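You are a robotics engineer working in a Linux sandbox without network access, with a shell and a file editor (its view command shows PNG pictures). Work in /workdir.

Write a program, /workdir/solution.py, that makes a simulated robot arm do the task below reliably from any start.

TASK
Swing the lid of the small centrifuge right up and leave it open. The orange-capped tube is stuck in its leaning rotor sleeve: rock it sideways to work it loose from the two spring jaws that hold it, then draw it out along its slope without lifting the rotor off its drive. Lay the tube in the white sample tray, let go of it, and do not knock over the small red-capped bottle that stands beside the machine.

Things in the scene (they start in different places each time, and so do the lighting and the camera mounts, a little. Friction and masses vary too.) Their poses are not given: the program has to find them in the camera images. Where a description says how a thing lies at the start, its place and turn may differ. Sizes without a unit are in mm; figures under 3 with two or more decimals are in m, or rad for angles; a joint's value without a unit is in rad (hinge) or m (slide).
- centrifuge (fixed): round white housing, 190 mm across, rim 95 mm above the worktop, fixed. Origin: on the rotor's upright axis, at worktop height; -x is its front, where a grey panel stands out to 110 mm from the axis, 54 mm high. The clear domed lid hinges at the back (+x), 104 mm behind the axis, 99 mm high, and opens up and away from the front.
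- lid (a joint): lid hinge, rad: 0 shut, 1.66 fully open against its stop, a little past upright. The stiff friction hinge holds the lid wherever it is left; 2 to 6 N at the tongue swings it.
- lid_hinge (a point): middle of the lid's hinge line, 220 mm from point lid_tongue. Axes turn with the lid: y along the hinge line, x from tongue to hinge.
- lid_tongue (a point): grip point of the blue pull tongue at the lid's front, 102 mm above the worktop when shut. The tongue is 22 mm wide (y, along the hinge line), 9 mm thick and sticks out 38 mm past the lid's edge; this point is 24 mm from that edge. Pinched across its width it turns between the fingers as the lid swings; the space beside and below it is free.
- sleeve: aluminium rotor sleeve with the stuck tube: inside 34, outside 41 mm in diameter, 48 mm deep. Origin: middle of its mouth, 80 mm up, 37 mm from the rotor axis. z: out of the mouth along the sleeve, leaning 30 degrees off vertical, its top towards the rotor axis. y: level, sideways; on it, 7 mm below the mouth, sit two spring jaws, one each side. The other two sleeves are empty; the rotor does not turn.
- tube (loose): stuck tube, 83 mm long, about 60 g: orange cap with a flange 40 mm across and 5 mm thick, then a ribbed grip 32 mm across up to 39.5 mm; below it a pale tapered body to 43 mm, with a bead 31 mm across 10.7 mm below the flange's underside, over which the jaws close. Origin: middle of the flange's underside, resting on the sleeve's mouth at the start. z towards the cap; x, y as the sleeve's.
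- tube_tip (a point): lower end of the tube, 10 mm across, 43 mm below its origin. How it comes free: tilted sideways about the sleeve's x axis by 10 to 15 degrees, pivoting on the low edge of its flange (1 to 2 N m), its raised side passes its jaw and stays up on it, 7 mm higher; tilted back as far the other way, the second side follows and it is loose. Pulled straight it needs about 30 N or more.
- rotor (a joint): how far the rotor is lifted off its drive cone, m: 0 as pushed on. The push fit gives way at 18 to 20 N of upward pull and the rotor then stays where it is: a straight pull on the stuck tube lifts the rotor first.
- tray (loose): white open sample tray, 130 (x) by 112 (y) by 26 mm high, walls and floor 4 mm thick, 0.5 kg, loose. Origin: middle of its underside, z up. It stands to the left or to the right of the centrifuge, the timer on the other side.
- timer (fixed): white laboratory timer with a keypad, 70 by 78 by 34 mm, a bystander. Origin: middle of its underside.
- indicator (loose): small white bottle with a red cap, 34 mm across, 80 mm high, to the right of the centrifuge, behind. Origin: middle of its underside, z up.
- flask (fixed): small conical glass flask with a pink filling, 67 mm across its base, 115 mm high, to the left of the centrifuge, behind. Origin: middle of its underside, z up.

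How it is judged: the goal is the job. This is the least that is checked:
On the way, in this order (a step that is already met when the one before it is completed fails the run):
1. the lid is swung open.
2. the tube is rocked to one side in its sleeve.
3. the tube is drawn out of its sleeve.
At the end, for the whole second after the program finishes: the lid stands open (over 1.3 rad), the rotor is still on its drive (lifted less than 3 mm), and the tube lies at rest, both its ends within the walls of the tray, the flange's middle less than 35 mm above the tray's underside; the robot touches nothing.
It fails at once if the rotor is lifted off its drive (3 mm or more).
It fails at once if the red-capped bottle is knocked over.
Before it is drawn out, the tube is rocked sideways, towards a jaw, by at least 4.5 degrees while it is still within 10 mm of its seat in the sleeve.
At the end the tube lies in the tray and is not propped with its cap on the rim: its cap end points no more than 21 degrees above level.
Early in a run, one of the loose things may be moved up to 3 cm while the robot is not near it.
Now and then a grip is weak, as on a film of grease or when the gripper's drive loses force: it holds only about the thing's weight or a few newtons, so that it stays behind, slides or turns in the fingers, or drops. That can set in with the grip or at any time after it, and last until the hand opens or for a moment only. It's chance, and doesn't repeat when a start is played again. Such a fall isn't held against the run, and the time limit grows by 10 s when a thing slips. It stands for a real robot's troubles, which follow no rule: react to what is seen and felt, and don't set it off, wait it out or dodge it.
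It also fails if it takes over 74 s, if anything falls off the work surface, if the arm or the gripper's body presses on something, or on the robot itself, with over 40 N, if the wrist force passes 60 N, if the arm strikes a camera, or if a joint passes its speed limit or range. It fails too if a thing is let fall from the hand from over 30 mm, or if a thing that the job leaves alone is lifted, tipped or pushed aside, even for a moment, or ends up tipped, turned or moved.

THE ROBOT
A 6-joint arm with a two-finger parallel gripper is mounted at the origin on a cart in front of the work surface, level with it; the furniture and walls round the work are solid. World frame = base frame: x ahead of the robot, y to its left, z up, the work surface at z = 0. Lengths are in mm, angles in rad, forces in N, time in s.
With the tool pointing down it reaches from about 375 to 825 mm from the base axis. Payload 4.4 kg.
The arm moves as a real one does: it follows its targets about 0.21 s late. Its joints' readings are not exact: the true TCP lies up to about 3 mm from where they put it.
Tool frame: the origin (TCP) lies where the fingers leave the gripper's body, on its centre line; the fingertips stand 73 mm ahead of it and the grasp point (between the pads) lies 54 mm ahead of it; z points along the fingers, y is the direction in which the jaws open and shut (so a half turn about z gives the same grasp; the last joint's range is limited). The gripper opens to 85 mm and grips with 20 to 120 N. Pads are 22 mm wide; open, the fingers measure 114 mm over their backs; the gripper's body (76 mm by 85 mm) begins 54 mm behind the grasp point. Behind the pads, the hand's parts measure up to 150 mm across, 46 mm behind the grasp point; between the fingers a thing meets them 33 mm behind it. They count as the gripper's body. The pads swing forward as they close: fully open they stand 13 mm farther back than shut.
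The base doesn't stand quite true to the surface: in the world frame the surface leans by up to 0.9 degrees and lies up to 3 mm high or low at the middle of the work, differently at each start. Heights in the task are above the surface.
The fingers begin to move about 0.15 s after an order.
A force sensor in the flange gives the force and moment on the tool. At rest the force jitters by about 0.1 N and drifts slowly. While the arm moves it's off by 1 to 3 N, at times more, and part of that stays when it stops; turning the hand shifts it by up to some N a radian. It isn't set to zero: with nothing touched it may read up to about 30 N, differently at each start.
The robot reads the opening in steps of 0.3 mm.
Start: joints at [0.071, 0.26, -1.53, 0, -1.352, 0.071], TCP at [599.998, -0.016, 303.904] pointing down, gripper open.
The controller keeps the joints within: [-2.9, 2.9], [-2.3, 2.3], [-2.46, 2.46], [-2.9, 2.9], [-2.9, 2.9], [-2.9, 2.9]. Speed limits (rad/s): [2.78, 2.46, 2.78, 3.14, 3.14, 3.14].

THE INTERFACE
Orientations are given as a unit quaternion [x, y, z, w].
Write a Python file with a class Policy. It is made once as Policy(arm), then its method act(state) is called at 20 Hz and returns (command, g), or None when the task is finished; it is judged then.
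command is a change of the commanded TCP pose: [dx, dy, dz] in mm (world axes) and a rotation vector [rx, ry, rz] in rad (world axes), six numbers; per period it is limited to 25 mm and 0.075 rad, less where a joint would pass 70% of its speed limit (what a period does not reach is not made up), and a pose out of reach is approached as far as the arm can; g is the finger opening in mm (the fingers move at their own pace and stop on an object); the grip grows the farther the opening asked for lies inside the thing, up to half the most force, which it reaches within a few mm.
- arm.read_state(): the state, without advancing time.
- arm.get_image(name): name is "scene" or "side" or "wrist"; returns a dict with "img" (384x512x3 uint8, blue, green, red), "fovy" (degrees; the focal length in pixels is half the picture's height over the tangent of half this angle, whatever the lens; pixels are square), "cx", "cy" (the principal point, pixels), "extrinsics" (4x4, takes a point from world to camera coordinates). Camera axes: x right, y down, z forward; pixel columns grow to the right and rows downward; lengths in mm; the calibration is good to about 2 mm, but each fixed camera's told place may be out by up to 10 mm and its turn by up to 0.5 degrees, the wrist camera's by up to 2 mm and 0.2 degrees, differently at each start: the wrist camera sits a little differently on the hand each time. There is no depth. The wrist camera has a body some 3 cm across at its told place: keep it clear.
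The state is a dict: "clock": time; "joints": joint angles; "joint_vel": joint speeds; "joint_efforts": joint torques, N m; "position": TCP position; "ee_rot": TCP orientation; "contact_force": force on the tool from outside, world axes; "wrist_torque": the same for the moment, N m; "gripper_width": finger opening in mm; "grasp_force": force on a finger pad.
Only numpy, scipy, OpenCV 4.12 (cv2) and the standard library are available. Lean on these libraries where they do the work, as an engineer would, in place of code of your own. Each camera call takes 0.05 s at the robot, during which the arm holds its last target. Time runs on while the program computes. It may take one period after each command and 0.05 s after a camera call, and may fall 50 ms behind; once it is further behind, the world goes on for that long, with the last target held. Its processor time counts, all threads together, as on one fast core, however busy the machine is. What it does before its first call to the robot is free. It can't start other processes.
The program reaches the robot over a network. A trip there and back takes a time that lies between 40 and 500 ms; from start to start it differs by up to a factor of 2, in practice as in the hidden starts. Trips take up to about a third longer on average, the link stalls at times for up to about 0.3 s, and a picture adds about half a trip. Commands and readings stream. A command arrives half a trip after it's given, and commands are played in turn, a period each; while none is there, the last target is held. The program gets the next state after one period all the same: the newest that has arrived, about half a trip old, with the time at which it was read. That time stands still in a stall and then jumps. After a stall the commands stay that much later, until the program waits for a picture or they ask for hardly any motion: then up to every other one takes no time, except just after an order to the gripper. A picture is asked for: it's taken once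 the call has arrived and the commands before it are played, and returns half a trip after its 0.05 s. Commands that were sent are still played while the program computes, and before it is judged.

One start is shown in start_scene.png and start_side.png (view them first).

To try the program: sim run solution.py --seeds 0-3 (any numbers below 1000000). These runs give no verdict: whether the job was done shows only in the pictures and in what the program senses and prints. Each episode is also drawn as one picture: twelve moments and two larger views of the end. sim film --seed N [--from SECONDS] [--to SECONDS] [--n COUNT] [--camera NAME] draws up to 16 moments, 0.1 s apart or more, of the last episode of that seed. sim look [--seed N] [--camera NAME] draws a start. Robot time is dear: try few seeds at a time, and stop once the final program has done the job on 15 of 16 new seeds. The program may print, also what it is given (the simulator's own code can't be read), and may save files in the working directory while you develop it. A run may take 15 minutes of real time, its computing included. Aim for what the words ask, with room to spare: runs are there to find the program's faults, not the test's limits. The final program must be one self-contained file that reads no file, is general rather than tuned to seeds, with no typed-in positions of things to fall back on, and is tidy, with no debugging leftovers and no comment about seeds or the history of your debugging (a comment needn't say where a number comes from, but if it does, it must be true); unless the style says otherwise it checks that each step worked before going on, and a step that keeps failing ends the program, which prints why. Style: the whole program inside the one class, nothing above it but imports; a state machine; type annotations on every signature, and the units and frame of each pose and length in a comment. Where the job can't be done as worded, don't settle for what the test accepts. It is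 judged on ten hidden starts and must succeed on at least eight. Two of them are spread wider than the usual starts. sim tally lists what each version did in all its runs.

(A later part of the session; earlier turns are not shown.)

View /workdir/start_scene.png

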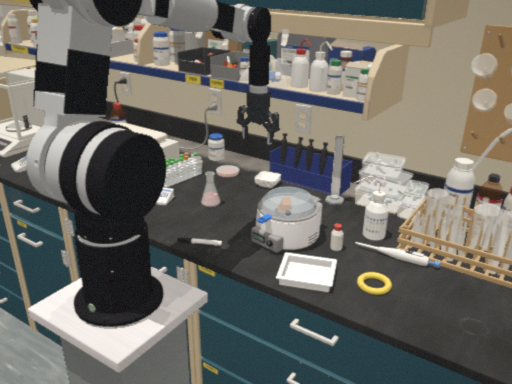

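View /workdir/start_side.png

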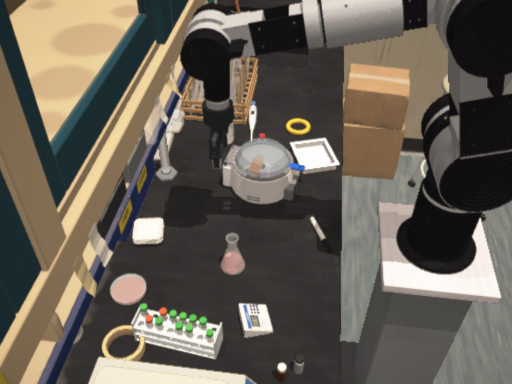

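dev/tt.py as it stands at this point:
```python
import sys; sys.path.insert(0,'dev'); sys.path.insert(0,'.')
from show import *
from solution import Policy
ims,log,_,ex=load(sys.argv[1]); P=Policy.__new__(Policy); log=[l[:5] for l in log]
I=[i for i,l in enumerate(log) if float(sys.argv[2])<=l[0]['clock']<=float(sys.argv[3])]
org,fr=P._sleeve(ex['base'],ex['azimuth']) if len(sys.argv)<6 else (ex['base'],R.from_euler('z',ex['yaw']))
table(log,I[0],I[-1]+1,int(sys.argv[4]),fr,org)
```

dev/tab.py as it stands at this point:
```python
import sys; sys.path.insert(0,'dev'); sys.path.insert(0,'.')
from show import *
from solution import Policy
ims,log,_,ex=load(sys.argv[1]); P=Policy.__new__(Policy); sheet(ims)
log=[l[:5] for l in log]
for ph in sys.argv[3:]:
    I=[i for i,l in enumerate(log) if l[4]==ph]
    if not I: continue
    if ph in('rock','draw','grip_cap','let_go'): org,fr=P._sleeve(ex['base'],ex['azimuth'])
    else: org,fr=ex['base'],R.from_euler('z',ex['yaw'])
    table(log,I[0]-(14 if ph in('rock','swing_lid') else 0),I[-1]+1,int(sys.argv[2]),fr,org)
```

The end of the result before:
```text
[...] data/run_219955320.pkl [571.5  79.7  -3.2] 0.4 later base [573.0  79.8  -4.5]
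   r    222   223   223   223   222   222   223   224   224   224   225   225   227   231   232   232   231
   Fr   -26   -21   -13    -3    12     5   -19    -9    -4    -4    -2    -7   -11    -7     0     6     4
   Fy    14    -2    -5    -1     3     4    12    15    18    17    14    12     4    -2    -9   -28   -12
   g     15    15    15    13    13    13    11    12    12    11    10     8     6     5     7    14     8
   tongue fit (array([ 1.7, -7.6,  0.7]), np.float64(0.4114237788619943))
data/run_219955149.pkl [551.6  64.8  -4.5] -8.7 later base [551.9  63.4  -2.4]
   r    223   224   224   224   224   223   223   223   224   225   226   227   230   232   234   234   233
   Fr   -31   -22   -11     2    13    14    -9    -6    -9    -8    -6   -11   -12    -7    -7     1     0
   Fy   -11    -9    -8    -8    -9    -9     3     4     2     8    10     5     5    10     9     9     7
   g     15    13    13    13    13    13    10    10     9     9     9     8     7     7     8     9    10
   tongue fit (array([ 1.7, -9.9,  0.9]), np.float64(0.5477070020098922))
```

```bash
cd /workdir && python3 dev/tt.py 219955327 8.5 12.2 4 w; python3 dev/tab.py 219955149 5 rock | head -150
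```

View /workdir/pics/a.png

```text
 8.52 cmd  -56.2    0.2  255.4   0.0 | err  -23.5   -1.5  -31.7 rot   -0.2    4.1    0.1 | F    4.4   -1.7   -3.1 M    0.00    0.00    0.00 | w 21.8 g 11 swing_lid
 8.72 cmd  -42.8    0.2  269.1  -0.0 | err  -27.1   -1.6  -30.3 rot   -0.2    2.4    0.1 | F   16.1   -4.2  -11.5 M   -0.67   -1.93   -0.04 | w 21.8 g 10 swing_lid
 8.92 cmd  -28.3    0.2  281.6  -0.0 | err  -30.7   -1.6  -28.8 rot   -0.3    0.5    0.1 | F    4.5   -7.6   -3.7 M   -1.09   -0.05   -0.04 | w 21.8 g 11 swing_lid
 9.12 cmd  -13.0    0.2  292.7   0.0 | err  -29.3   -1.5  -23.3 rot   -0.2   -2.5    0.1 | F    9.3  -17.2   -7.1 M   -2.66   -0.46   -0.35 | w 21.8 g 11 swing_lid
 9.32 cmd    2.9    0.1  302.3  -0.0 | err  -30.8   -1.5  -20.9 rot   -0.3   -5.0    0.1 | F    6.0  -17.4   -6.0 M   -2.85    0.05   -0.45 | w 21.8 g 12 swing_lid
 9.52 cmd   19.0    0.0  310.4  -0.0 | err  -32.2   -1.4  -18.6 rot   -0.3   -7.6    0.1 | F    6.4  -19.3   -6.5 M   -3.04    0.18   -0.61 | w 21.8 g 12 swing_lid
 9.72 cmd   35.3   -0.1  315.7  -0.0 | err  -32.1   -1.2  -14.3 rot   -0.3  -10.5    0.1 | F    6.4  -20.5   -7.5 M   -3.25    0.38   -0.78 | w 21.8 g 13 swing_lid
 9.93 cmd   51.2   -0.3  319.0   0.0 | err  -31.9   -1.2  -10.0 rot   -0.3  -13.5    0.1 | F    4.5  -17.6   -4.1 M   -2.60    0.62   -0.59 | w 21.8 g 13 swing_lid
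10.12 cmd   65.9   -0.3  321.1   0.0 | err  -29.3   -1.0   -4.1 rot   -0.2  -16.7    0.1 | F   10.0  -17.3  -20.2 M   -2.55    0.97   -0.83 | w 21.8 g 11 swing_lid
10.32 cmd   79.4   -0.4  322.1  -0.0 | err  -25.4   -1.0    4.1 rot   -0.2  -20.0    0.1 | F    7.1  -15.3  -18.2 M   -2.25    1.26   -0.78 | w 21.8 g 9 swing_lid
10.52 cmd   91.2   -0.4  322.3  -0.0 | err  -21.9   -1.0    8.7 rot   -0.2  -23.0    0.1 | F    3.8  -13.7   -7.7 M   -2.04    1.08   -0.63 | w 21.8 g 9 swing_lid
10.72 cmd  101.3   -0.4  322.0   0.0 | err  -17.7   -0.9   10.9 rot   -0.2  -25.9    0.1 | F    3.4  -14.4   -2.5 M   -2.05    0.81   -0.68 | w 21.8 g 10 swing_lid
10.93 cmd  109.4   -0.4  321.4  -0.0 | err  -14.0   -0.9   12.3 rot   -0.2  -28.3    0.2 | F    2.8  -15.6   -0.0 M   -2.16    0.61   -0.79 | w 21.8 g 10 swing_lid
11.12 cmd  115.4   -0.4  320.9   0.0 | err  -10.4   -0.8   12.9 rot   -0.3  -30.4    0.2 | F    2.4  -15.2    1.7 M   -2.25    0.44   -0.98 | w 21.8 g 10 swing_lid
11.32 cmd  119.2   -0.4  320.7   0.0 | err   -6.1   -0.7   12.8 rot   -0.3  -32.2    0.2 | F    3.1  -17.2    2.2 M   -2.43    0.28   -1.17 | w 21.8 g 10 swing_lid
11.53 cmd  120.5   -0.5  320.6  -0.0 | err   -1.4   -0.7   12.4 rot   -0.2  -33.5    0.2 | F    3.2  -13.4    3.2 M   -1.90    0.18   -0.71 | w 21.8 g 10 swing_lid
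11.72 cmd  120.5   -0.5  320.6  -0.0 | err    2.0   -0.7   12.1 rot   -0.2  -34.3    0.2 | F    2.8  -12.8    2.4 M   -1.81    0.21   -0.62 | w 21.8 g 10 swing_lid
11.93 cmd  120.5   -0.5  320.6  -0.0 | err    3.5   -0.7   11.9 rot   -0.2  -34.7    0.1 | F    4.3  -12.3   13.0 M   -1.78   -1.22   -0.58 | w 21.8 g 10 swing_lid
12.12 cmd  120.5   -0.5  320.6  -0.0 | err    3.8   -0.7   11.8 rot   -0.2  -34.7    0.1 | F    3.0  -11.9   13.5 M   -1.74   -1.14   -0.57 | w 21.8 g 10 check_lid
23.44 cmd    0.0   -0.4   27.7   0.0 | err    3.0   -2.3   -0.9 rot    1.4   -0.2   -0.0 | F    0.1   -0.0   -0.4 M    0.00    0.00    0.00 | w 54.1 g 0 grip_cap
23.69 cmd    0.0    0.2   28.1  -1.1 | err    1.6   -1.1    0.6 rot    0.3   -0.2    0.0 | F    0.6   -0.7   -0.7 M    0.03   -0.01    0.01 | w 54.1 g 0 grip_cap
23.94 cmd   -0.0    0.7   28.5  -2.3 | err    0.6   -1.0   -0.1 rot   -0.8   -0.1   -0.0 | F    0.5   -0.6    0.3 M    0.03   -0.00    0.00 | w 54.1 g 0 grip_cap
24.19 cmd    0.0    1.4   29.0  -3.5 | err    0.4   -1.2   -0.0 rot   -1.9   -0.0    0.0 | F   -0.5   -0.7    0.1 M    0.10    0.09   -0.00 | w 30.6 g 59 rock
24.44 cmd    0.0    2.3   29.4  -5.0 | err    0.5   -1.3   -0.2 rot   -3.1   -0.1   -0.0 | F    2.7    1.6    1.3 M    0.75   -0.33   -0.05 | w 30.3 g 60 rock
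24.68 cmd    0.1    3.2   29.8  -6.5 | err    0.4   -1.2   -0.2 rot   -4.5   -0.1   -0.0 | F    2.6    0.2   -5.3 M    0.86   -0.70   -0.01 | w 30.3 g 60 rock
24.93 cmd    0.1    4.1   30.0  -8.0 | err    0.4   -1.2   -0.0 rot   -6.0   -0.1   -0.0 | F    2.5    0.6   -6.6 M    0.93   -0.70   -0.00 | w 30.3 g 60 rock
25.19 cmd    0.1    5.0   30.3  -9.5 | err    0.3   -1.2    0.0 rot   -7.6   -0.1   -0.0 | F    2.2    0.9   -6.0 M    1.15   -0.69   -0.03 | w 30.3 g 60 rock
25.44 cmd    0.2    5.9   30.6 -10.9 | err    0.3   -1.3    0.1 rot   -9.0   -0.0    0.0 | F    2.6    1.7   -3.7 M    1.33   -0.62   -0.03 | w 30.3 g 60 rock
25.69 cmd    0.2    6.9   31.1 -12.4 | err    0.5   -1.7    0.1 rot  -10.4   -0.0   -0.0 | F    0.9    8.0    9.1 M    1.40    0.18   -0.28 | w 30.3 g 61 rock
25.94 cmd    0.3    7.9   31.7 -13.9 | err    0.5   -1.8   -0.0 rot  -11.9   -0.0   -0.0 | F    1.2    5.6    7.2 M    1.05   -0.03   -0.20 | w 30.3 g 61 rock
26.19 cmd    0.3    8.4   32.0 -14.7 | err    0.5   -1.4    0.2 rot  -13.4   -0.1   -0.0 | F    1.2    2.3    2.5 M    0.57   -0.11   -0.13 | w 30.3 g 60 rock
26.44 cmd    0.3    8.1   32.2 -14.2 | err    0.5    0.1    0.3 rot  -14.5   -0.1    0.1 | F    0.7   -5.0    4.4 M   -1.19    0.04    0.09 | w 30.3 g 61 rock
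26.69 cmd    0.3    7.4   32.7 -13.3 | err    0.6    0.7    0.0 rot  -14.5   -0.1    0.4 | F   -0.3   -7.7    3.5 M   -1.63    0.15    0.11 | w 30.3 g 60 rock
26.94 cmd    0.3    6.5   32.8 -12.4 | err    0.3    2.9   -0.3 rot  -13.8   -0.3    0.6 | F   -1.0  -15.8  -11.7 M   -2.51   -0.22    0.33 | w 30.3 g 60 rock
27.19 cmd    0.3    6.0   32.5 -12.3 | err    0.8    1.6    1.0 rot  -12.9   -0.3    0.5 | F   -3.2  -14.5   -8.0 M   -2.51    0.49    0.18 | w 30.3 g 60 rock
27.44 cmd    0.3    4.7   33.2 -10.6 | err    0.6    2.7   -0.1 rot  -12.6   -0.2    0.6 | F   -1.0  -11.5   -4.7 M   -2.15    0.14    0.19 | w 30.3 g 61 rock
27.68 cmd    0.3    4.1   33.1 -10.1 | err    0.5    2.7    0.4 rot  -11.5   -0.2    0.6 | F   -1.1  -12.3   -9.2 M   -2.18   -0.01    0.22 | w 30.3 g 60 rock
27.94 cmd    0.3    2.8   34.0  -8.1 | err    0.6    2.7   -0.3 rot  -10.5   -0.2    0.5 | F   -0.7   -5.2    3.8 M   -1.29    0.25    0.06 | w 30.3 g 62 rock
28.19 cmd    0.3    1.4   34.8  -5.9 | err    0.4    3.1   -0.5 rot   -9.1   -0.2    0.5 | F    0.4   -6.5   -3.8 M   -1.48   -0.17    0.15 | w 30.3 g 61 rock
28.44 cmd    0.3   -0.1   36.0  -3.6 | err    0.6    2.6   -0.5 rot   -7.1   -0.1    0.5 | F   -0.1   -5.2    4.6 M   -1.07    0.21    0.10 | w 30.3 g 62 rock
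28.69 cmd    0.4   -1.5   37.0  -1.1 | err    0.2    3.4   -0.7 rot   -4.6   -0.0    0.3 | F   -0.1   -0.3    0.2 M   -0.10    0.01    0.00 | w 30.3 g 62 rock
28.94 cmd    0.4   -2.9   37.8   1.3 | err   -0.3    2.2   -1.3 rot   -2.1    0.0    0.0 | F    1.3    1.1    0.7 M    0.29   -0.21   -0.03 | w 30.3 g 62 rock
29.19 cmd    0.4   -4.3   38.6   3.7 | err    0.1    1.7   -0.8 rot    0.3   -0.0   -0.0 | F   -0.4    0.2   -1.1 M    0.04    0.03   -0.01 | w 30.3 g 62 rock
29.44 cmd    0.4   -5.6   39.2   5.9 | err    0.4    1.5   -0.5 rot    2.7   -0.0   -0.0 | F   -0.2    0.0   -1.0 M   -0.01    0.03    0.02 | w 30.3 g 62 rock
29.69 cmd    0.4   -6.7   39.5   8.0 | err    0.3    1.4   -0.2 rot    5.1   -0.0   -0.0 | F   -0.0    0.1   -1.3 M   -0.04    0.03    0.04 | w 30.3 g 62 rock
29.94 cmd    0.4   -7.8   39.4   9.8 | err    0.5    1.2    0.5 rot    7.2   -0.1   -0.0 | F   -0.7    0.3   -0.6 M   -0.07    0.03    0.04 | w 30.3 g 62 rock
30.19 cmd    0.4   -8.6   39.2  11.3 | err    0.4    1.0    0.5 rot    9.1   -0.0   -0.0 | F   -0.5    0.0   -1.3 M   -0.08    0.02    0.05 | w 30.3 g 62 rock
30.44 cmd    0.4   -9.2   39.1  12.4 | err    0.4    0.7    0.5 rot   10.8   -0.0   -0.0 | F    0.2    0.2   -1.2 M   -0.11    0.01    0.08 | w 30.3 g 62 rock
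30.69 cmd    0.4   -9.6   39.0  13.1 | err    0.5    0.3    0.5 rot   12.0   -0.1   -0.0 | F   -0.2    0.2   -0.5 M   -0.12    0.01    0.08 | w 30.3 g 62 rock
30.94 cmd    0.4   -9.7   39.0  13.2 | err    0.5   -0.1    0.4 rot   12.8   -0.1   -0.0 | F   -0.5    0.5   -1.3 M   -0.13    0.01    0.07 | w 30.3 g 62 rock
31.19 cmd    0.4   -9.3   39.1  12.6 | err    0.5   -0.6    0.3 rot   13.2   -0.1   -0.0 | F   -0.5    0.7   -1.1 M   -0.14    0.01    0.08 | w 30.3 g 62 rock
31.44 cmd    0.4   -8.6   39.2  11.2 | err    0.5   -1.4    0.2 rot   13.2   -0.1   -0.1 | F   -0.8    0.1   -1.3 M   -0.13    0.02    0.09 | w 30.3 g 62 rock
31.69 cmd    0.4   -7.5   39.4   9.4 | err    0.2   -3.1   -0.1 rot   11.8   -0.2   -0.3 | F   -0.2   -0.1   -1.5 M   -0.13    0.02    0.08 | w 30.3 g 62 rock
31.94 cmd    0.4   -6.3   39.6   7.2 | err    1.5   -2.2    1.0 rot   10.0   -0.2   -0.0 | F    0.0   -0.1   -1.1 M   -0.09    0.01    0.07 | w 30.3 g 62 rock
32.19 cmd    0.4   -5.0   39.7   4.9 | err    0.5   -1.9    0.2 rot    8.0   -0.1   -0.0 | F    0.1   -0.1   -0.9 M   -0.07    0.02    0.07 | w 30.3 g 62 rock
32.44 cmd    0.4   -3.7   39.8   2.8 | err    0.5   -1.9    0.4 rot    5.8   -0.1   -0.0 | F    0.1   -0.2   -0.7 M   -0.05    0.03    0.05 | w 30.3 g 62 rock
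32.69 cmd    0.4   -2.7   39.8   1.0 | err    0.6   -1.7    0.5 rot    3.6   -0.1   -0.0 | F   -0.5   -0.7   -0.8 M   -0.01    0.03    0.04 | w 30.3 g 62 rock
32.94 cmd    0.4   -2.0   39.8  -0.3 | err    0.4   -1.2    0.4 rot    1.6   -0.0   -0.0 | F    0.1   -1.0   -1.2 M    0.01    0.03    0.02 | w 30.3 g 62 rock
33.19 cmd    0.4   -1.7   39.8  -0.7 | err    0.4   -0.6    0.5 rot    0.2   -0.1    0.0 | F    0.0   -0.8   -0.8 M    0.03    0.03    0.02 | w 30.3 g 62 rock
33.44 cmd    0.4   -1.7   39.8  -0.7 | err    0.4   -0.2    0.5 rot   -0.6   -0.1    0.0 | F   -0.3   -0.6   -0.7 M    0.03    0.03    0.00 | w 30.3 g 62 let_go
33.86 cmd    0.4   -1.7   39.8  -0.7 | err    0.2   -0.3    0.3 rot   -0.7   -0.0   -0.0 | F    0.2   -0.5   -0.1 M    0.03   -0.00    0.00 | w 35.2 g 0 let_go
34.10 cmd    1.6   -1.7   46.8  -0.7 | err   -1.0   -0.2   -6.7 rot   -0.7   -0.0   -0.0 | F    0.3   -0.2   -0.5 M    0.04   -0.02   -0.01 | w 63.9 g 0 let_go
34.36 cmd    5.4   -1.1   65.1  -0.7 | err   -3.0   -1.5  -22.0 rot   -0.9   -0.2    0.1 | F   -0.4   -0.9   -1.6 M   -0.00   -0.03   -0.01 | w 63.9 g 0 let_go
34.61 cmd    8.3    0.0   75.3  -0.7 | err   -0.2   -1.1  -12.7 rot   -0.9   -0.3    0.3 | F    0.7    0.1   -0.9 M    0.04   -0.01    0.00 | w 63.9 g 0 let_go
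34.86 cmd    8.2   -0.5   74.6  -0.3 | err    2.6   -0.8    1.3 rot   -1.0   -0.3    0.1 | F   -0.2   -0.2    0.3 M    0.03   -0.01   -0.01 | w 63.9 g 0 grip_cap
35.24 cmd    6.4   -6.8   65.8   5.7 | err   -0.8    7.8   10.5 rot   -0.2    0.2    0.3 | F   -0.1   -0.9    0.0 M    0.02    0.02    0.00 | w 59.2 g 0 grip_cap
35.48 cmd    6.4   -6.8   65.8   5.7 | err   -3.7    2.5    3.5 rot    4.0    0.4   -0.0 | F    0.6   -1.3   -0.4 M   -0.05   -0.03    0.05 | w 54.1 g 0 grip_cap
35.74 cmd    6.4   -6.8   65.8   5.7 | err   -4.9    2.2   -2.8 rot    5.9    0.4   -0.2 | F    0.2   -0.5   -0.4 M   -0.03   -0.02    0.05 | w 54.1 g 0 grip_cap
35.99 cmd    5.9   -6.5   62.9   5.7 | err    0.8    0.3    3.3 rot    5.7   -0.0    0.1 | F   -1.0   -0.3   -0.9 M   -0.03   -0.01    0.01 | w 54.1 g 0 grip_cap
36.24 cmd    3.5   -5.0   49.4   5.7 | err    4.2   -1.4   17.0 rot    5.7   -0.1    0.1 | F   -0.4    0.1   -0.1 M   -0.04   -0.01    0.02 | w 54.1 g 0 grip_cap
36.49 cmd    0.8   -3.3   34.0   5.7 | err    4.8   -5.4   23.0 rot    5.4   -0.3   -0.1 | F    0.7   -0.3   -0.4 M   -0.05    0.00    0.04 | w 54.1 g 0 grip_cap
36.74 cmd   -0.6   -2.4   26.6   5.7 | err    2.2   -2.4   11.3 rot    5.7   -0.0   -0.1 | F    0.1   -0.7   -0.2 M   -0.04    0.00    0.04 | w 54.1 g 0 grip_cap
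36.99 cmd   -0.6   -2.4   26.6   5.7 | err    1.9   -1.2    2.3 rot    5.7   -0.1    0.0 | F    0.4   -0.2   -0.0 M   -0.04   -0.00    0.04 | w 54.1 g 0 grip_cap
37.23 cmd   -0.6   -2.4   26.6   5.7 | err    2.5   -1.7    1.6 rot    5.6   -0.2    0.1 | F   -0.1   -0.5   -0.4 M   -0.04   -0.01    0.04 | w 54.1 g 0 grip_cap
37.49 cmd   -0.6   -2.4   26.6   5.7 | err    1.0   -0.5    1.0 rot    5.6   -0.1    0.0 | F   -0.1    0.1   -0.5 M   -0.03   -0.01    0.03 | w 54.1 g 0 grip_cap
37.74 cmd   -0.6   -1.9   27.1   4.6 | err    0.9   -1.0    0.1 rot    5.6   -0.1    0.0 | F   -0.0   -0.4   -0.4 M   -0.04   -0.01    0.04 | w 54.1 g 0 grip_cap
37.99 cmd   -0.6   -1.4   27.5   3.4 | err   -2.4    1.6   -4.0 rot    5.2    0.1   -0.3 | F    0.8   -0.1   -0.4 M   -0.03    0.01    0.06 | w 54.1 g 0 grip_cap
38.23 cmd   -0.6   -0.8   27.9   2.3 | err    0.5   -0.4   -0.5 rot    3.8   -0.1   -0.1 | F   -0.5   -0.4   -0.2 M   -0.02   -0.02    0.03 | w 54.1 g 0 grip_cap
38.49 cmd   -0.6   -0.3   28.3   1.2 | err    0.9   -0.9    0.2 rot    2.6   -0.1   -0.0 | F    0.3   -0.1   -1.2 M   -0.00   -0.02    0.01 | w 54.1 g 0 grip_cap
38.74 cmd   -0.6    0.3   28.8   0.1 | err    0.1   -0.9   -0.4 rot    1.5   -0.0   -0.0 | F   -0.1   -2.9    7.1 M   -0.51    0.31    0.09 | w 35.2 g 59 grip_cap
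38.99 cmd   -0.4    1.1   29.6  -1.5 | err    0.9   -1.7    0.1 rot    0.3   -0.1    0.0 | F    1.8    0.8   10.8 M    0.17   -0.06   -0.02 | w 30.8 g 93 rock
39.23 cmd   -0.2    1.9   30.2  -3.0 | err    0.8   -1.9   -0.1 rot   -1.1   -0.1    0.0 | F    2.0   -2.5    1.6 M   -0.43   -0.31    0.08 | w 30.6 g 92 rock
39.49 cmd   -0.1    2.7   30.6  -4.5 | err    0.6   -1.4    0.0 rot   -2.7   -0.2    0.0 | F    2.5   -1.9    3.4 M   -0.25   -0.32    0.05 | w 30.6 g 93 rock
39.74 cmd   -0.1    3.5   31.1  -6.1 | err    0.4   -1.2   -0.1 rot   -4.2   -0.2    0.0 | F    3.1   -0.9    1.8 M   -0.16   -0.45    0.04 | w 30.6 g 93 rock
39.99 cmd    0.0    4.3   31.5  -7.6 | err    0.1   -1.0   -0.2 rot   -5.7   -0.2    0.0 | F    1.9   -0.8    0.0 M    0.00   -0.30    0.02 | w 30.6 g 92 rock
40.24 cmd    0.0    4.6   31.6  -8.2 | err    0.0   -0.6    0.1 rot   -7.2   -0.3    0.0 | F   -0.1   -1.3    0.6 M   -0.13    0.02   -0.02 | w 31.9 g 4 let_go
40.49 cmd    0.0    4.6   31.6  -8.2 | err    0.4    0.4    0.6 rot   -8.1   -0.3    0.1 | F   -0.3   -0.5    0.3 M    0.12   -0.01   -0.04 | w 51.3 g 0 let_go
40.74 cmd    3.1    6.9   49.2  -8.2 | err   -2.3   -2.8  -16.8 rot   -8.2   -0.4    0.0 | F    0.3   -0.6   -0.3 M    0.12   -0.01   -0.03 | w 63.9 g 0 let_go
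40.99 cmd    6.4    2.8   65.8  -3.7 | err   -4.6    4.1  -24.8 rot   -8.1   -0.2    0.1 | F   -0.6   -0.4   -0.6 M    0.14    0.02   -0.04 | w 63.9 g 0 let_go
41.24 cmd    8.3    0.0   75.3  -0.7 | err   -7.1   10.2  -13.5 rot   -5.0    0.2    0.6 | F    0.1    0.6   -1.7 M    0.13    0.02   -0.03 | w 63.9 g 0 let_go
41.49 cmd    8.3    0.0   75.3  -0.7 | err    0.8   -0.7    1.4 rot   -1.8   -0.1    0.3 | F    0.1   -1.1    0.1 M    0.03   -0.02   -0.01 | w 63.9 g 0 let_go
41.88 cmd   12.2    0.3   74.6  -0.8 | err   -3.4    0.3    1.1 rot   -0.8   -0.0    0.1 | F    0.1    0.4   -0.5 M    0.04   -0.02   -0.01 | w 63.9 g 0 grip_cap
42.08 cmd   19.2    0.8   73.5  -0.9 | err   -9.8   -1.1    2.4 rot   -0.8   -0.1    0.1 | F   -0.3    0.3   -1.0 M    0.04    0.01   -0.01 | w 59.2 g 0 grip_cap
42.38 cmd   19.1    0.8   73.1  -0.9 | err   -0.3   -1.1    1.0 rot   -0.9   -0.2   -0.2 | F   -0.3   -0.4   -0.4 M    0.03   -0.01   -0.02 | w 54.1 g 0 grip_cap
42.63 cmd   17.3    0.8   62.6  -0.9 | err    2.0   -0.1   10.9 rot   -0.8   -0.1   -0.1 | F   -0.2   -1.1   -0.7 M    0.04   -0.01   -0.00 | w 54.1 g 0 grip_cap
42.88 cmd   14.7    0.8   47.9  -0.9 | err    3.9    0.6   22.0 rot   -0.8    0.0   -0.0 | F    0.9   -0.4   -0.0 M    0.03   -0.01    0.00 | w 54.1 g 0 grip_cap
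43.13 cmd   13.7    0.7   42.4  -0.9 | err    0.2   -0.2   11.9 rot   -0.8    0.3    0.1 | F   -0.2   -0.8   -0.3 M    0.03   -0.00   -0.01 | w 54.1 g 0 grip_cap
43.38 cmd   13.7    0.7   42.4  -0.9 | err   -1.1    0.4    1.1 rot   -0.8    0.2   -0.0 | F    0.1   -0.2   -0.9 M    0.04   -0.02   -0.00 | w 54.1 g 0 grip_cap
43.62 cmd   13.7    1.2   42.7  -1.8 | err    0.5   -0.8    0.3 rot   -0.9   -0.0    0.0 | F   -0.5   -0.2   -0.1 M    0.04    0.00   -0.01 | w 54.1 g 0 grip_cap
43.88 cmd   13.7    1.7   43.1  -2.9 | err    4.5   -2.6   -0.8 rot   -1.5   -0.4   -0.1 | F    0.3   -0.3   -0.3 M    0.03   -0.02   -0.02 | w 54.1 g 0 grip_cap
44.13 cmd   13.7    2.2   43.5  -4.0 | err    1.4   -0.8    0.0 rot   -2.6   -0.1   -0.0 | F    0.2   -0.1   -1.0 M    0.07   -0.01   -0.00 | w 54.1 g 0 grip_cap
44.38 cmd   13.7    2.7   43.8  -5.2 | err    1.3   -1.1    0.4 rot   -3.8   -0.1    0.0 | F    0.4   -1.0   -0.5 M    0.07   -0.00   -0.01 | w 54.1 g 0 grip_cap
44.63 cmd   13.7    3.2   44.2  -6.3 | err    0.2   -0.8   -0.2 rot   -4.9   -0.0   -0.0 | F    0.0   -0.5   -0.5 M    0.09   -0.00   -0.02 | w 42.0 g 0 grip_cap
44.88 cmd   11.9    4.0   44.5  -7.6 | err    2.5   -1.2    0.1 rot   -6.0   -0.1    0.0 | F   -0.2   -0.4   -0.8 M    0.15    0.07   -0.04 | w 30.0 g 59 rock
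45.13 cmd   11.4    4.1   44.6  -7.9 | err    1.3   -0.2   -0.4 rot   -7.3   -1.6    0.5 | F   -0.0   -1.0   -0.2 M    0.01    0.01   -0.02 | w 31.7 g 4 let_go
45.38 cmd   11.4    4.1   44.6  -7.9 | err    2.1    0.8    1.6 rot   -7.8   -2.9    0.5 | F    0.1   -0.4   -0.9 M    0.12   -0.00   -0.04 | w 58.7 g 0 let_go
45.63 cmd   13.9    6.6   64.3  -7.9 | err   -0.4   -3.2  -17.8 rot   -8.0   -3.1    0.3 | F    0.3    0.5   -0.0 M    0.11    0.02   -0.04 | w 63.9 g 0 let_go
45.88 cmd    9.4    1.3   73.1  -2.2 | err    2.6    5.3  -16.2 rot   -7.6   -2.8    0.0 | F    0.8    0.2    0.5 M    0.14    0.01   -0.04 | w 63.9 g 0 let_go
46.13 cmd    8.3    0.0   75.3  -0.7 | err    0.6    5.4   -0.9 rot   -4.1   -1.3    0.3 | F   -0.2   -0.6   -0.1 M    0.08    0.00   -0.03 | w 63.9 g 0 let_go
46.38 cmd    8.3    0.0   75.3  -0.7 | err   -1.7   -0.1   -0.0 rot   -1.2   -0.1   -0.1 | F    0.2   -0.3   -0.4 M    0.04    0.00   -0.00 | w 63.9 g 0 let_go
46.77 cmd   16.3    0.8   73.7  -1.1 | err   -6.5   -0.6    2.9 rot   -0.8   -0.2    0.1 | F    0.1    0.2   -0.6 M    0.04   -0.01   -0.00 | w 63.9 g 0 grip_cap
47.02 cmd   17.7    0.9   73.4  -1.2 | err   -5.4   -1.1    2.3 rot   -0.9   -0.2   -0.5 | F    0.4   -0.0   -0.2 M    0.05   -0.02   -0.00 | w 54.1 g 0 grip_cap
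47.27 cmd   17.5    0.9   71.8  -1.2 | err   -0.9    0.9    2.0 rot   -0.9    0.1   -0.2 | F   -0.5   -0.1   -0.1 M    0.05   -0.01   -0.01 | w 54.1 g 0 grip_cap
47.52 cmd   15.2    0.8   59.2  -1.2 | err    3.0   -0.1   14.0 rot   -1.2   -0.1   -0.0 | F   -0.4   -0.3    0.2 M    0.04   -0.01   -0.00 | w 54.1 g 0 grip_cap
47.77 cmd   12.8    0.7   45.1  -1.2 | err    3.6   -0.8   18.6 rot   -1.3   -0.0    0.0 | F    0.6   -0.3   -0.4 M    0.05   -0.01   -0.00 | w 54.1 g 0 grip_cap
48.02 cmd   12.2    0.7   41.8  -1.2 | err   -0.5    0.1    6.0 rot   -1.1    0.2   -0.0 | F    0.3   -0.4   -0.4 M    0.05   -0.01    0.00 | w 54.1 g 0 grip_cap
48.27 cmd   12.2    0.9   42.0  -1.7 | err   -0.0   -0.4    0.5 rot   -1.2    0.0   -0.0 | F   -0.4    0.0    0.5 M    0.03   -0.01   -0.01 | w 54.1 g 0 grip_cap
48.52 cmd   12.2    1.4   42.4  -2.8 | err    2.5   -1.6   -0.7 rot   -1.5   -0.3   -0.1 | F   -0.0   -0.2   -0.2 M    0.04    0.01   -0.01 | w 54.1 g 0 grip_cap
48.77 cmd   12.2    1.9   42.7  -3.9 | err    2.7   -1.7   -0.4 rot   -2.5   -0.2   -0.0 | F    0.2   -0.3   -0.3 M    0.06    0.00   -0.01 | w 54.1 g 0 grip_cap
49.02 cmd   12.2    2.5   43.1  -5.0 | err    1.6   -1.1    0.6 rot   -3.7   -0.2    0.0 | F   -0.1   -0.5   -1.0 M    0.08   -0.01   -0.01 | w 54.1 g 0 grip_cap
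49.27 cmd   12.2    3.0   43.4  -6.2 | err    0.4   -0.9   -0.2 rot   -4.7   -0.1   -0.0 | F    0.7   -0.8   -0.3 M    0.08   -0.01   -0.00 | w 54.1 g 0 grip_cap
49.52 cmd   11.3    3.7   43.7  -7.4 | err    1.3   -0.9    0.1 rot   -5.9   -0.1   -0.0 | F   -0.3   -0.0   -0.4 M    0.24    0.11   -0.07 | w 30.0 g 59 rock
49.77 cmd    9.2    4.5   43.9  -8.7 | err    2.9   -1.3   -0.3 rot   -7.0   -0.7    0.1 | F    1.2    6.3    5.6 M    1.45    0.06   -0.28 | w 30.0 g 60 rock
50.02 cmd    7.2    5.4   44.1 -10.1 | err    4.1   -0.5   -0.1 rot   -8.4   -2.9    0.7 | F   -0.9   -1.9    1.2 M   -0.24    0.30   -0.02 | w 30.0 g 59 rock
50.27 cmd    5.1    6.2   44.2 -11.5 | err    4.0   -0.3    0.2 rot   -9.7   -5.5    0.6 | F    0.8   -0.6   -0.6 M    0.14    0.02   -0.03 | w 30.0 g 59 rock
50.52 cmd    3.0    7.0   44.1 -12.8 | err    3.4   -0.8    0.2 rot  -11.1   -8.0    0.7 | F    3.0    3.8    2.4 M    0.97   -0.44   -0.01 | w 30.0 g 60 rock
50.77 cmd    0.9    7.8   44.1 -14.2 | err    3.3   -0.9    0.4 rot  -12.4  -10.6    0.9 | F    3.8    4.4    2.6 M    1.09   -0.45    0.06 | w 30.0 g 60 rock
51.02 cmd    0.2    8.1   44.0 -14.6 | err    1.9   -0.3    0.4 rot  -13.8  -13.1    1.1 | F    2.8    3.5    1.7 M    0.92   -0.41    0.08 | w 30.0 g 60 rock
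51.27 cmd    0.2    7.8   44.1 -14.0 | err    0.5    0.3    0.9 rot  -14.6  -14.5    1.2 | F    2.9    1.3   -0.0 M    0.63   -0.47    0.09 | w 30.0 g 59 rock
51.52 cmd    0.3    7.3   44.2 -13.0 | err   -0.3    0.2    1.0 rot  -14.5  -14.8    1.2 | F    6.3    6.5    2.1 M    1.59   -1.10    0.34 | w 30.0 g 60 rock
51.76 cmd    0.5    6.5   44.3 -11.6 | err   -1.3    0.7    1.3 rot  -13.7  -14.8    1.1 | F    8.4    1.7   -1.0 M    0.56   -1.53    0.35 | w 30.0 g 60 rock
52.02 cmd    0.6    5.6   44.6  -9.8 | err   -1.3    0.7    1.1 rot  -12.4  -14.8    0.9 | F    7.7    2.3    3.3 M    0.40   -1.61    0.35 | w 30.0 g 60 rock
52.27 cmd    0.8    4.5   44.8  -7.8 | err   -1.5    0.9    0.9 rot  -10.7  -14.7    0.6 | F    7.6    1.9    3.2 M    0.32   -1.58    0.30 | w 30.0 g 60 rock
52.49 cmd    1.0    3.3   45.1  -5.6 | err   -1.5    1.0    0.7 rot   -9.1  -14.7    0.4 | F    8.5    7.3    9.5 M    1.20   -1.71    0.33 | w 30.0 g 61 rock
52.77 cmd    1.1    1.9   45.2  -3.2 | err   -1.5    2.0    0.9 rot   -7.4  -14.7    0.2 | F    7.1    0.5   -1.0 M    0.12   -1.36    0.15 | w 30.0 g 60 rock
53.01 cmd    1.2    0.5   45.2  -0.8 | err   -1.6    1.9    0.9 rot   -5.2  -14.7   -0.1 | F    7.5   -0.9    0.5 M   -0.05   -1.43    0.10 | w 30.0 g 60 rock
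53.27 cmd    1.3   -0.9   45.2   1.6 | err   -1.6    1.9    0.8 rot   -2.8  -14.7   -0.4 | F    7.7   -0.8   -0.1 M   -0.22   -1.37    0.05 | w 30.0 g 60 rock
53.52 cmd    1.4   -2.3   45.1   4.0 | err   -1.6    2.0    0.8 rot   -0.4  -14.7   -0.8 | F    6.5   -0.6   -0.6 M   -0.23   -1.30    0.00 | w 30.0 g 60 rock
53.77 cmd    1.5   -3.6   44.9   6.2 | err   -1.6    1.9    0.8 rot    2.0  -14.6   -1.1 | F    6.7   -0.5   -0.5 M   -0.24   -1.23   -0.04 | w 30.0 g 60 rock
54.02 cmd    1.5   -4.8   44.8   8.2 | err   -1.5    1.7    0.7 rot    4.3  -14.6   -1.4 | F    6.7   -0.4    1.1 M   -0.07   -1.20   -0.08 | w 30.0 g 60 rock
54.27 cmd    1.5   -5.8   44.6  10.0 | err   -0.5    2.6    0.8 rot    6.1  -14.5   -1.5 | F    2.1   -1.6   -1.2 M   -0.41   -0.28   -0.03 | w 30.0 g 60 rock
54.52 cmd    1.5   -6.6   44.5  11.4 | err    0.2    1.6    0.8 rot    8.0  -14.5   -1.7 | F    0.7   -0.6    0.0 M   -0.14    0.13    0.05 | w 30.0 g 60 rock
54.76 cmd    1.5   -7.2   44.4  12.4 | err    0.0    1.2    0.2 rot    9.7  -14.5   -2.0 | F    0.3   -1.3   -0.3 M   -0.57    0.04    0.01 | w 30.0 g 60 rock
55.02 cmd    1.5   -7.5   44.3  13.0 | err    0.5    0.7    0.7 rot   11.3  -14.5   -2.1 | F   -0.2   -0.9    0.1 M   -0.31    0.21    0.06 | w 30.0 g 60 rock
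55.27 cmd    1.5   -7.5   44.3  13.1 | err    0.4    0.1    0.4 rot   12.3  -14.5   -2.3 | F   -0.4   -1.2   -0.1 M   -0.41    0.18    0.06 | w 30.0 g 60 rock
55.52 cmd    1.5   -7.1   44.4  12.3 | err    0.4   -0.6    0.3 rot   12.9  -14.5   -2.4 | F   -0.5   -1.8    0.6 M   -0.40    0.20    0.08 | w 30.0 g 60 rock
55.77 cmd    1.5   -6.3   44.6  10.8 | err    0.5   -1.6    0.1 rot   13.0  -14.5   -2.4 | F   -0.7   -1.1    0.5 M   -0.35    0.20    0.07 | w 30.0 g 60 rock
56.02 cmd    1.6   -5.1   44.8   8.8 | err    0.1   -4.5    0.2 rot   12.2  -14.6   -2.3 | F    2.7    4.7    7.1 M    1.21   -0.50    0.03 | w 30.0 g 60 rock
56.27 cmd    1.6   -3.9   45.0   6.6 | err    1.0   -4.0    0.7 rot   10.5  -14.7   -2.1 | F    0.2   -0.5   -0.5 M   -0.12    0.20    0.08 | w 30.0 g 60 rock
56.52 cmd    1.6   -2.6   45.1   4.4 | err    1.8   -2.6    0.3 rot    8.5  -14.7   -1.9 | F   -0.1   -1.3    0.7 M   -0.28    0.35    0.07 | w 30.0 g 60 rock
56.77 cmd    1.6   -1.4   45.2   2.3 | err    1.0   -2.4    0.3 rot    6.4  -14.6   -1.5 | F   -1.0   -2.0   -0.8 M   -0.09    0.20    0.06 | w 30.0 g 60 rock
57.02 cmd    1.6   -0.4   45.2   0.6 | err    0.7   -2.1    0.4 rot    4.1  -14.6   -1.2 | F    0.4   -0.1   -0.5 M   -0.04    0.21    0.03 | w 30.0 g 60 rock
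57.27 cmd    1.6    0.2   45.2  -0.5 | err    0.6   -1.6    0.5 rot    2.1  -14.6   -1.0 | F   -0.5   -1.0   -0.6 M   -0.02    0.20    0.03 | w 30.0 g 60 rock
57.52 cmd    1.6    0.4   45.2  -0.8 | err    0.5   -0.8    0.5 rot    0.5  -14.6   -0.7 | F   -0.4   -0.8   -0.4 M   -0.00    0.20    0.02 | w 30.0 g 60 rock
57.77 cmd    1.6    0.4   45.2  -0.8 | err    0.5   -0.2    0.5 rot   -0.5  -14.6   -0.6 | F   -0.0   -1.3   -0.5 M    0.01    0.21    0.02 | w 30.0 g 60 rock
58.16 cmd    1.6    0.4   45.2  -0.8 | err    0.4   -0.4    0.3 rot   -0.8  -14.6   -0.6 | F   -0.4   -1.1   -1.0 M    0.02    0.22    0.02 | w 30.0 g 60 let_go
58.41 cmd    1.6    0.4   45.2  -0.8 | err    0.2   -0.2    0.2 rot   -0.8  -14.6   -0.6 | F    0.3   -1.0   -0.4 M    0.02    0.14    0.02 | w 58.1 g 0 let_go
58.65 cmd   -0.0    0.4   65.2  -0.8 | err    2.0   -0.2  -19.4 rot   -0.8  -14.6   -0.6 | F    0.2   -0.7   -0.5 M    0.04    0.12    0.01 | w 63.9 g 0 let_go
58.91 cmd    4.2    0.2   70.2  -0.8 | err   -2.2    0.8  -10.6 rot   -0.8  -14.5   -0.5 | F    0.0   -1.2   -0.6 M    0.04    0.14    0.01 | w 63.9 g 0 let_go
59.16 cmd    8.3    0.0   75.3  -0.7 | err  -12.6    2.0   -4.6 rot   -0.8   -9.2   -1.0 | F   -0.8    0.5   -0.6 M    0.04    0.14    0.01 | w 63.9 g 0 let_go
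59.41 cmd    8.3    0.0   75.3  -0.7 | err   -0.1    0.2    2.5 rot   -0.9   -2.3    0.0 | F    0.6    0.1   -0.6 M    0.03   -0.03    0.00 | w 63.9 g 0 let_go
59.66 cmd    8.3    0.0   75.3  -0.7 | err   -1.7    0.0    1.8 rot   -0.9   -0.3   -0.1 | F    0.1    0.1   -0.3 M    0.04    0.01   -0.01 | w 63.9 g 0 let_go
60.05 cmd   -4.6    1.0   70.3  -1.4 | err   12.8   -1.4    5.6 rot   -0.8   -0.1   -0.0 | F    0.2   -0.3   -0.5 M    0.04   -0.02    0.00 | w 63.9 g 0 grip_cap
60.29 cmd  -10.6    1.4   68.0  -1.7 | err   15.2    0.3    1.5 rot   -0.5   -4.4    0.6 | F    1.3    1.0   -0.8 M    0.02    0.03    0.00 | w 54.1 g 0 grip_cap
60.55 cmd  -10.6    1.4   68.0  -1.7 | err    2.2    1.2    0.8 rot   -1.2   -8.8   -0.1 | F    0.1   -0.3   -0.1 M    0.04    0.11    0.01 | w 54.1 g 0 grip_cap
60.80 cmd  -10.6    1.4   67.6  -1.7 | err    1.6    0.3   -0.1 rot   -1.5   -9.6   -0.2 | F    0.5   -0.3   -0.5 M    0.04    0.09    0.01 | w 54.1 g 0 grip_cap
61.05 cmd  -10.6    1.3   57.3  -1.7 | err    0.8    0.1   10.6 rot   -1.7   -9.8   -0.3 | F    0.3   -0.2    0.4 M    0.02    0.11    0.01 | w 54.1 g 0 grip_cap
61.29 cmd  -10.7    1.0   41.2  -1.7 | err    1.6   -2.5   23.7 rot   -2.2  -10.1   -0.4 | F    0.4   -0.4    1.2 M    0.01    0.10    0.01 | w 54.1 g 0 grip_cap
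61.55 cmd  -10.7    0.8   30.8  -1.7 | err   -4.7    2.5   12.8 rot   -1.5   -9.5   -0.6 | F    0.3    0.1   -0.7 M    0.05    0.11    0.01 | w 54.1 g 0 grip_cap
Traceback (most recent call last):
  File "/workdir/dev/tab.py", line 11, in <module>
    table(log,I[0]-(14 if ph in('rock','swing_lid') else 0),I[-1]+1,int(sys.argv[2]),fr,org)
    ~~~~~^^^^^^^^^^^^^^^^^^^^^^^^^^^^^^^^^^^^^^^^^^^^^^^^^^^^^^^^^^^^^^^^^^^^^^^^^^^^^^^^^^^
  File "/workdir/dev/show.py", line 24, in table
    print(f"{st['clock']:5.2f} cmd",fmt(I.apply(p-org)),f"{np.degrees(I.apply((R.from_quat(q)*r0.inv()).as_rotvec())[0]):5.1f}",'| err',fmt(I.apply(h-p)),'rot',fmt(np.degrees(I.apply((r*r0.inv()).as_rotvec()))),'| F',fmt(I.apply(st['contact_force']-f0)),'M',fmt(I.apply(st['wrist_torque']-m0),2),f"| w {st['gripper_width']:.1f} g {st['grasp_force']:.0f}",ph)
    ~~~~~^^^^^^^^^^^^^^^^^^^^^^^^^^^^^^^^^^^^^^^^^^^^^^^^^^^^^^^^^^^^^^^^^^^^^^^^^^^^^^^^^^^^^^^^^^^^^^^^^^^^^^^^^^^^^^^^^^^^^^^^^^^^^^^^^^^^^^^^^^^^^^^^^^^^^^^^^^^^^^^^^^^^^^^^^^^^^^^^^^^^^^^^^^^^^^^^^^^^^^^^^^^^^^^^^^^^^^^^^^^^^^^^^^^^^^^^^^^^^^^^^^^^^^^^^^^^^^^^^^^^^^^^^^^^^^^^^^^^^^^^^^^^^^^^^^^^^^^^^^^^^^^^^^^^^^^^^^^^^^^^^^^^^^^^^^^^^^^^^^^^^^^^^^^^^
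BrokenPipeError: [Errno 32] Broken pipe
```

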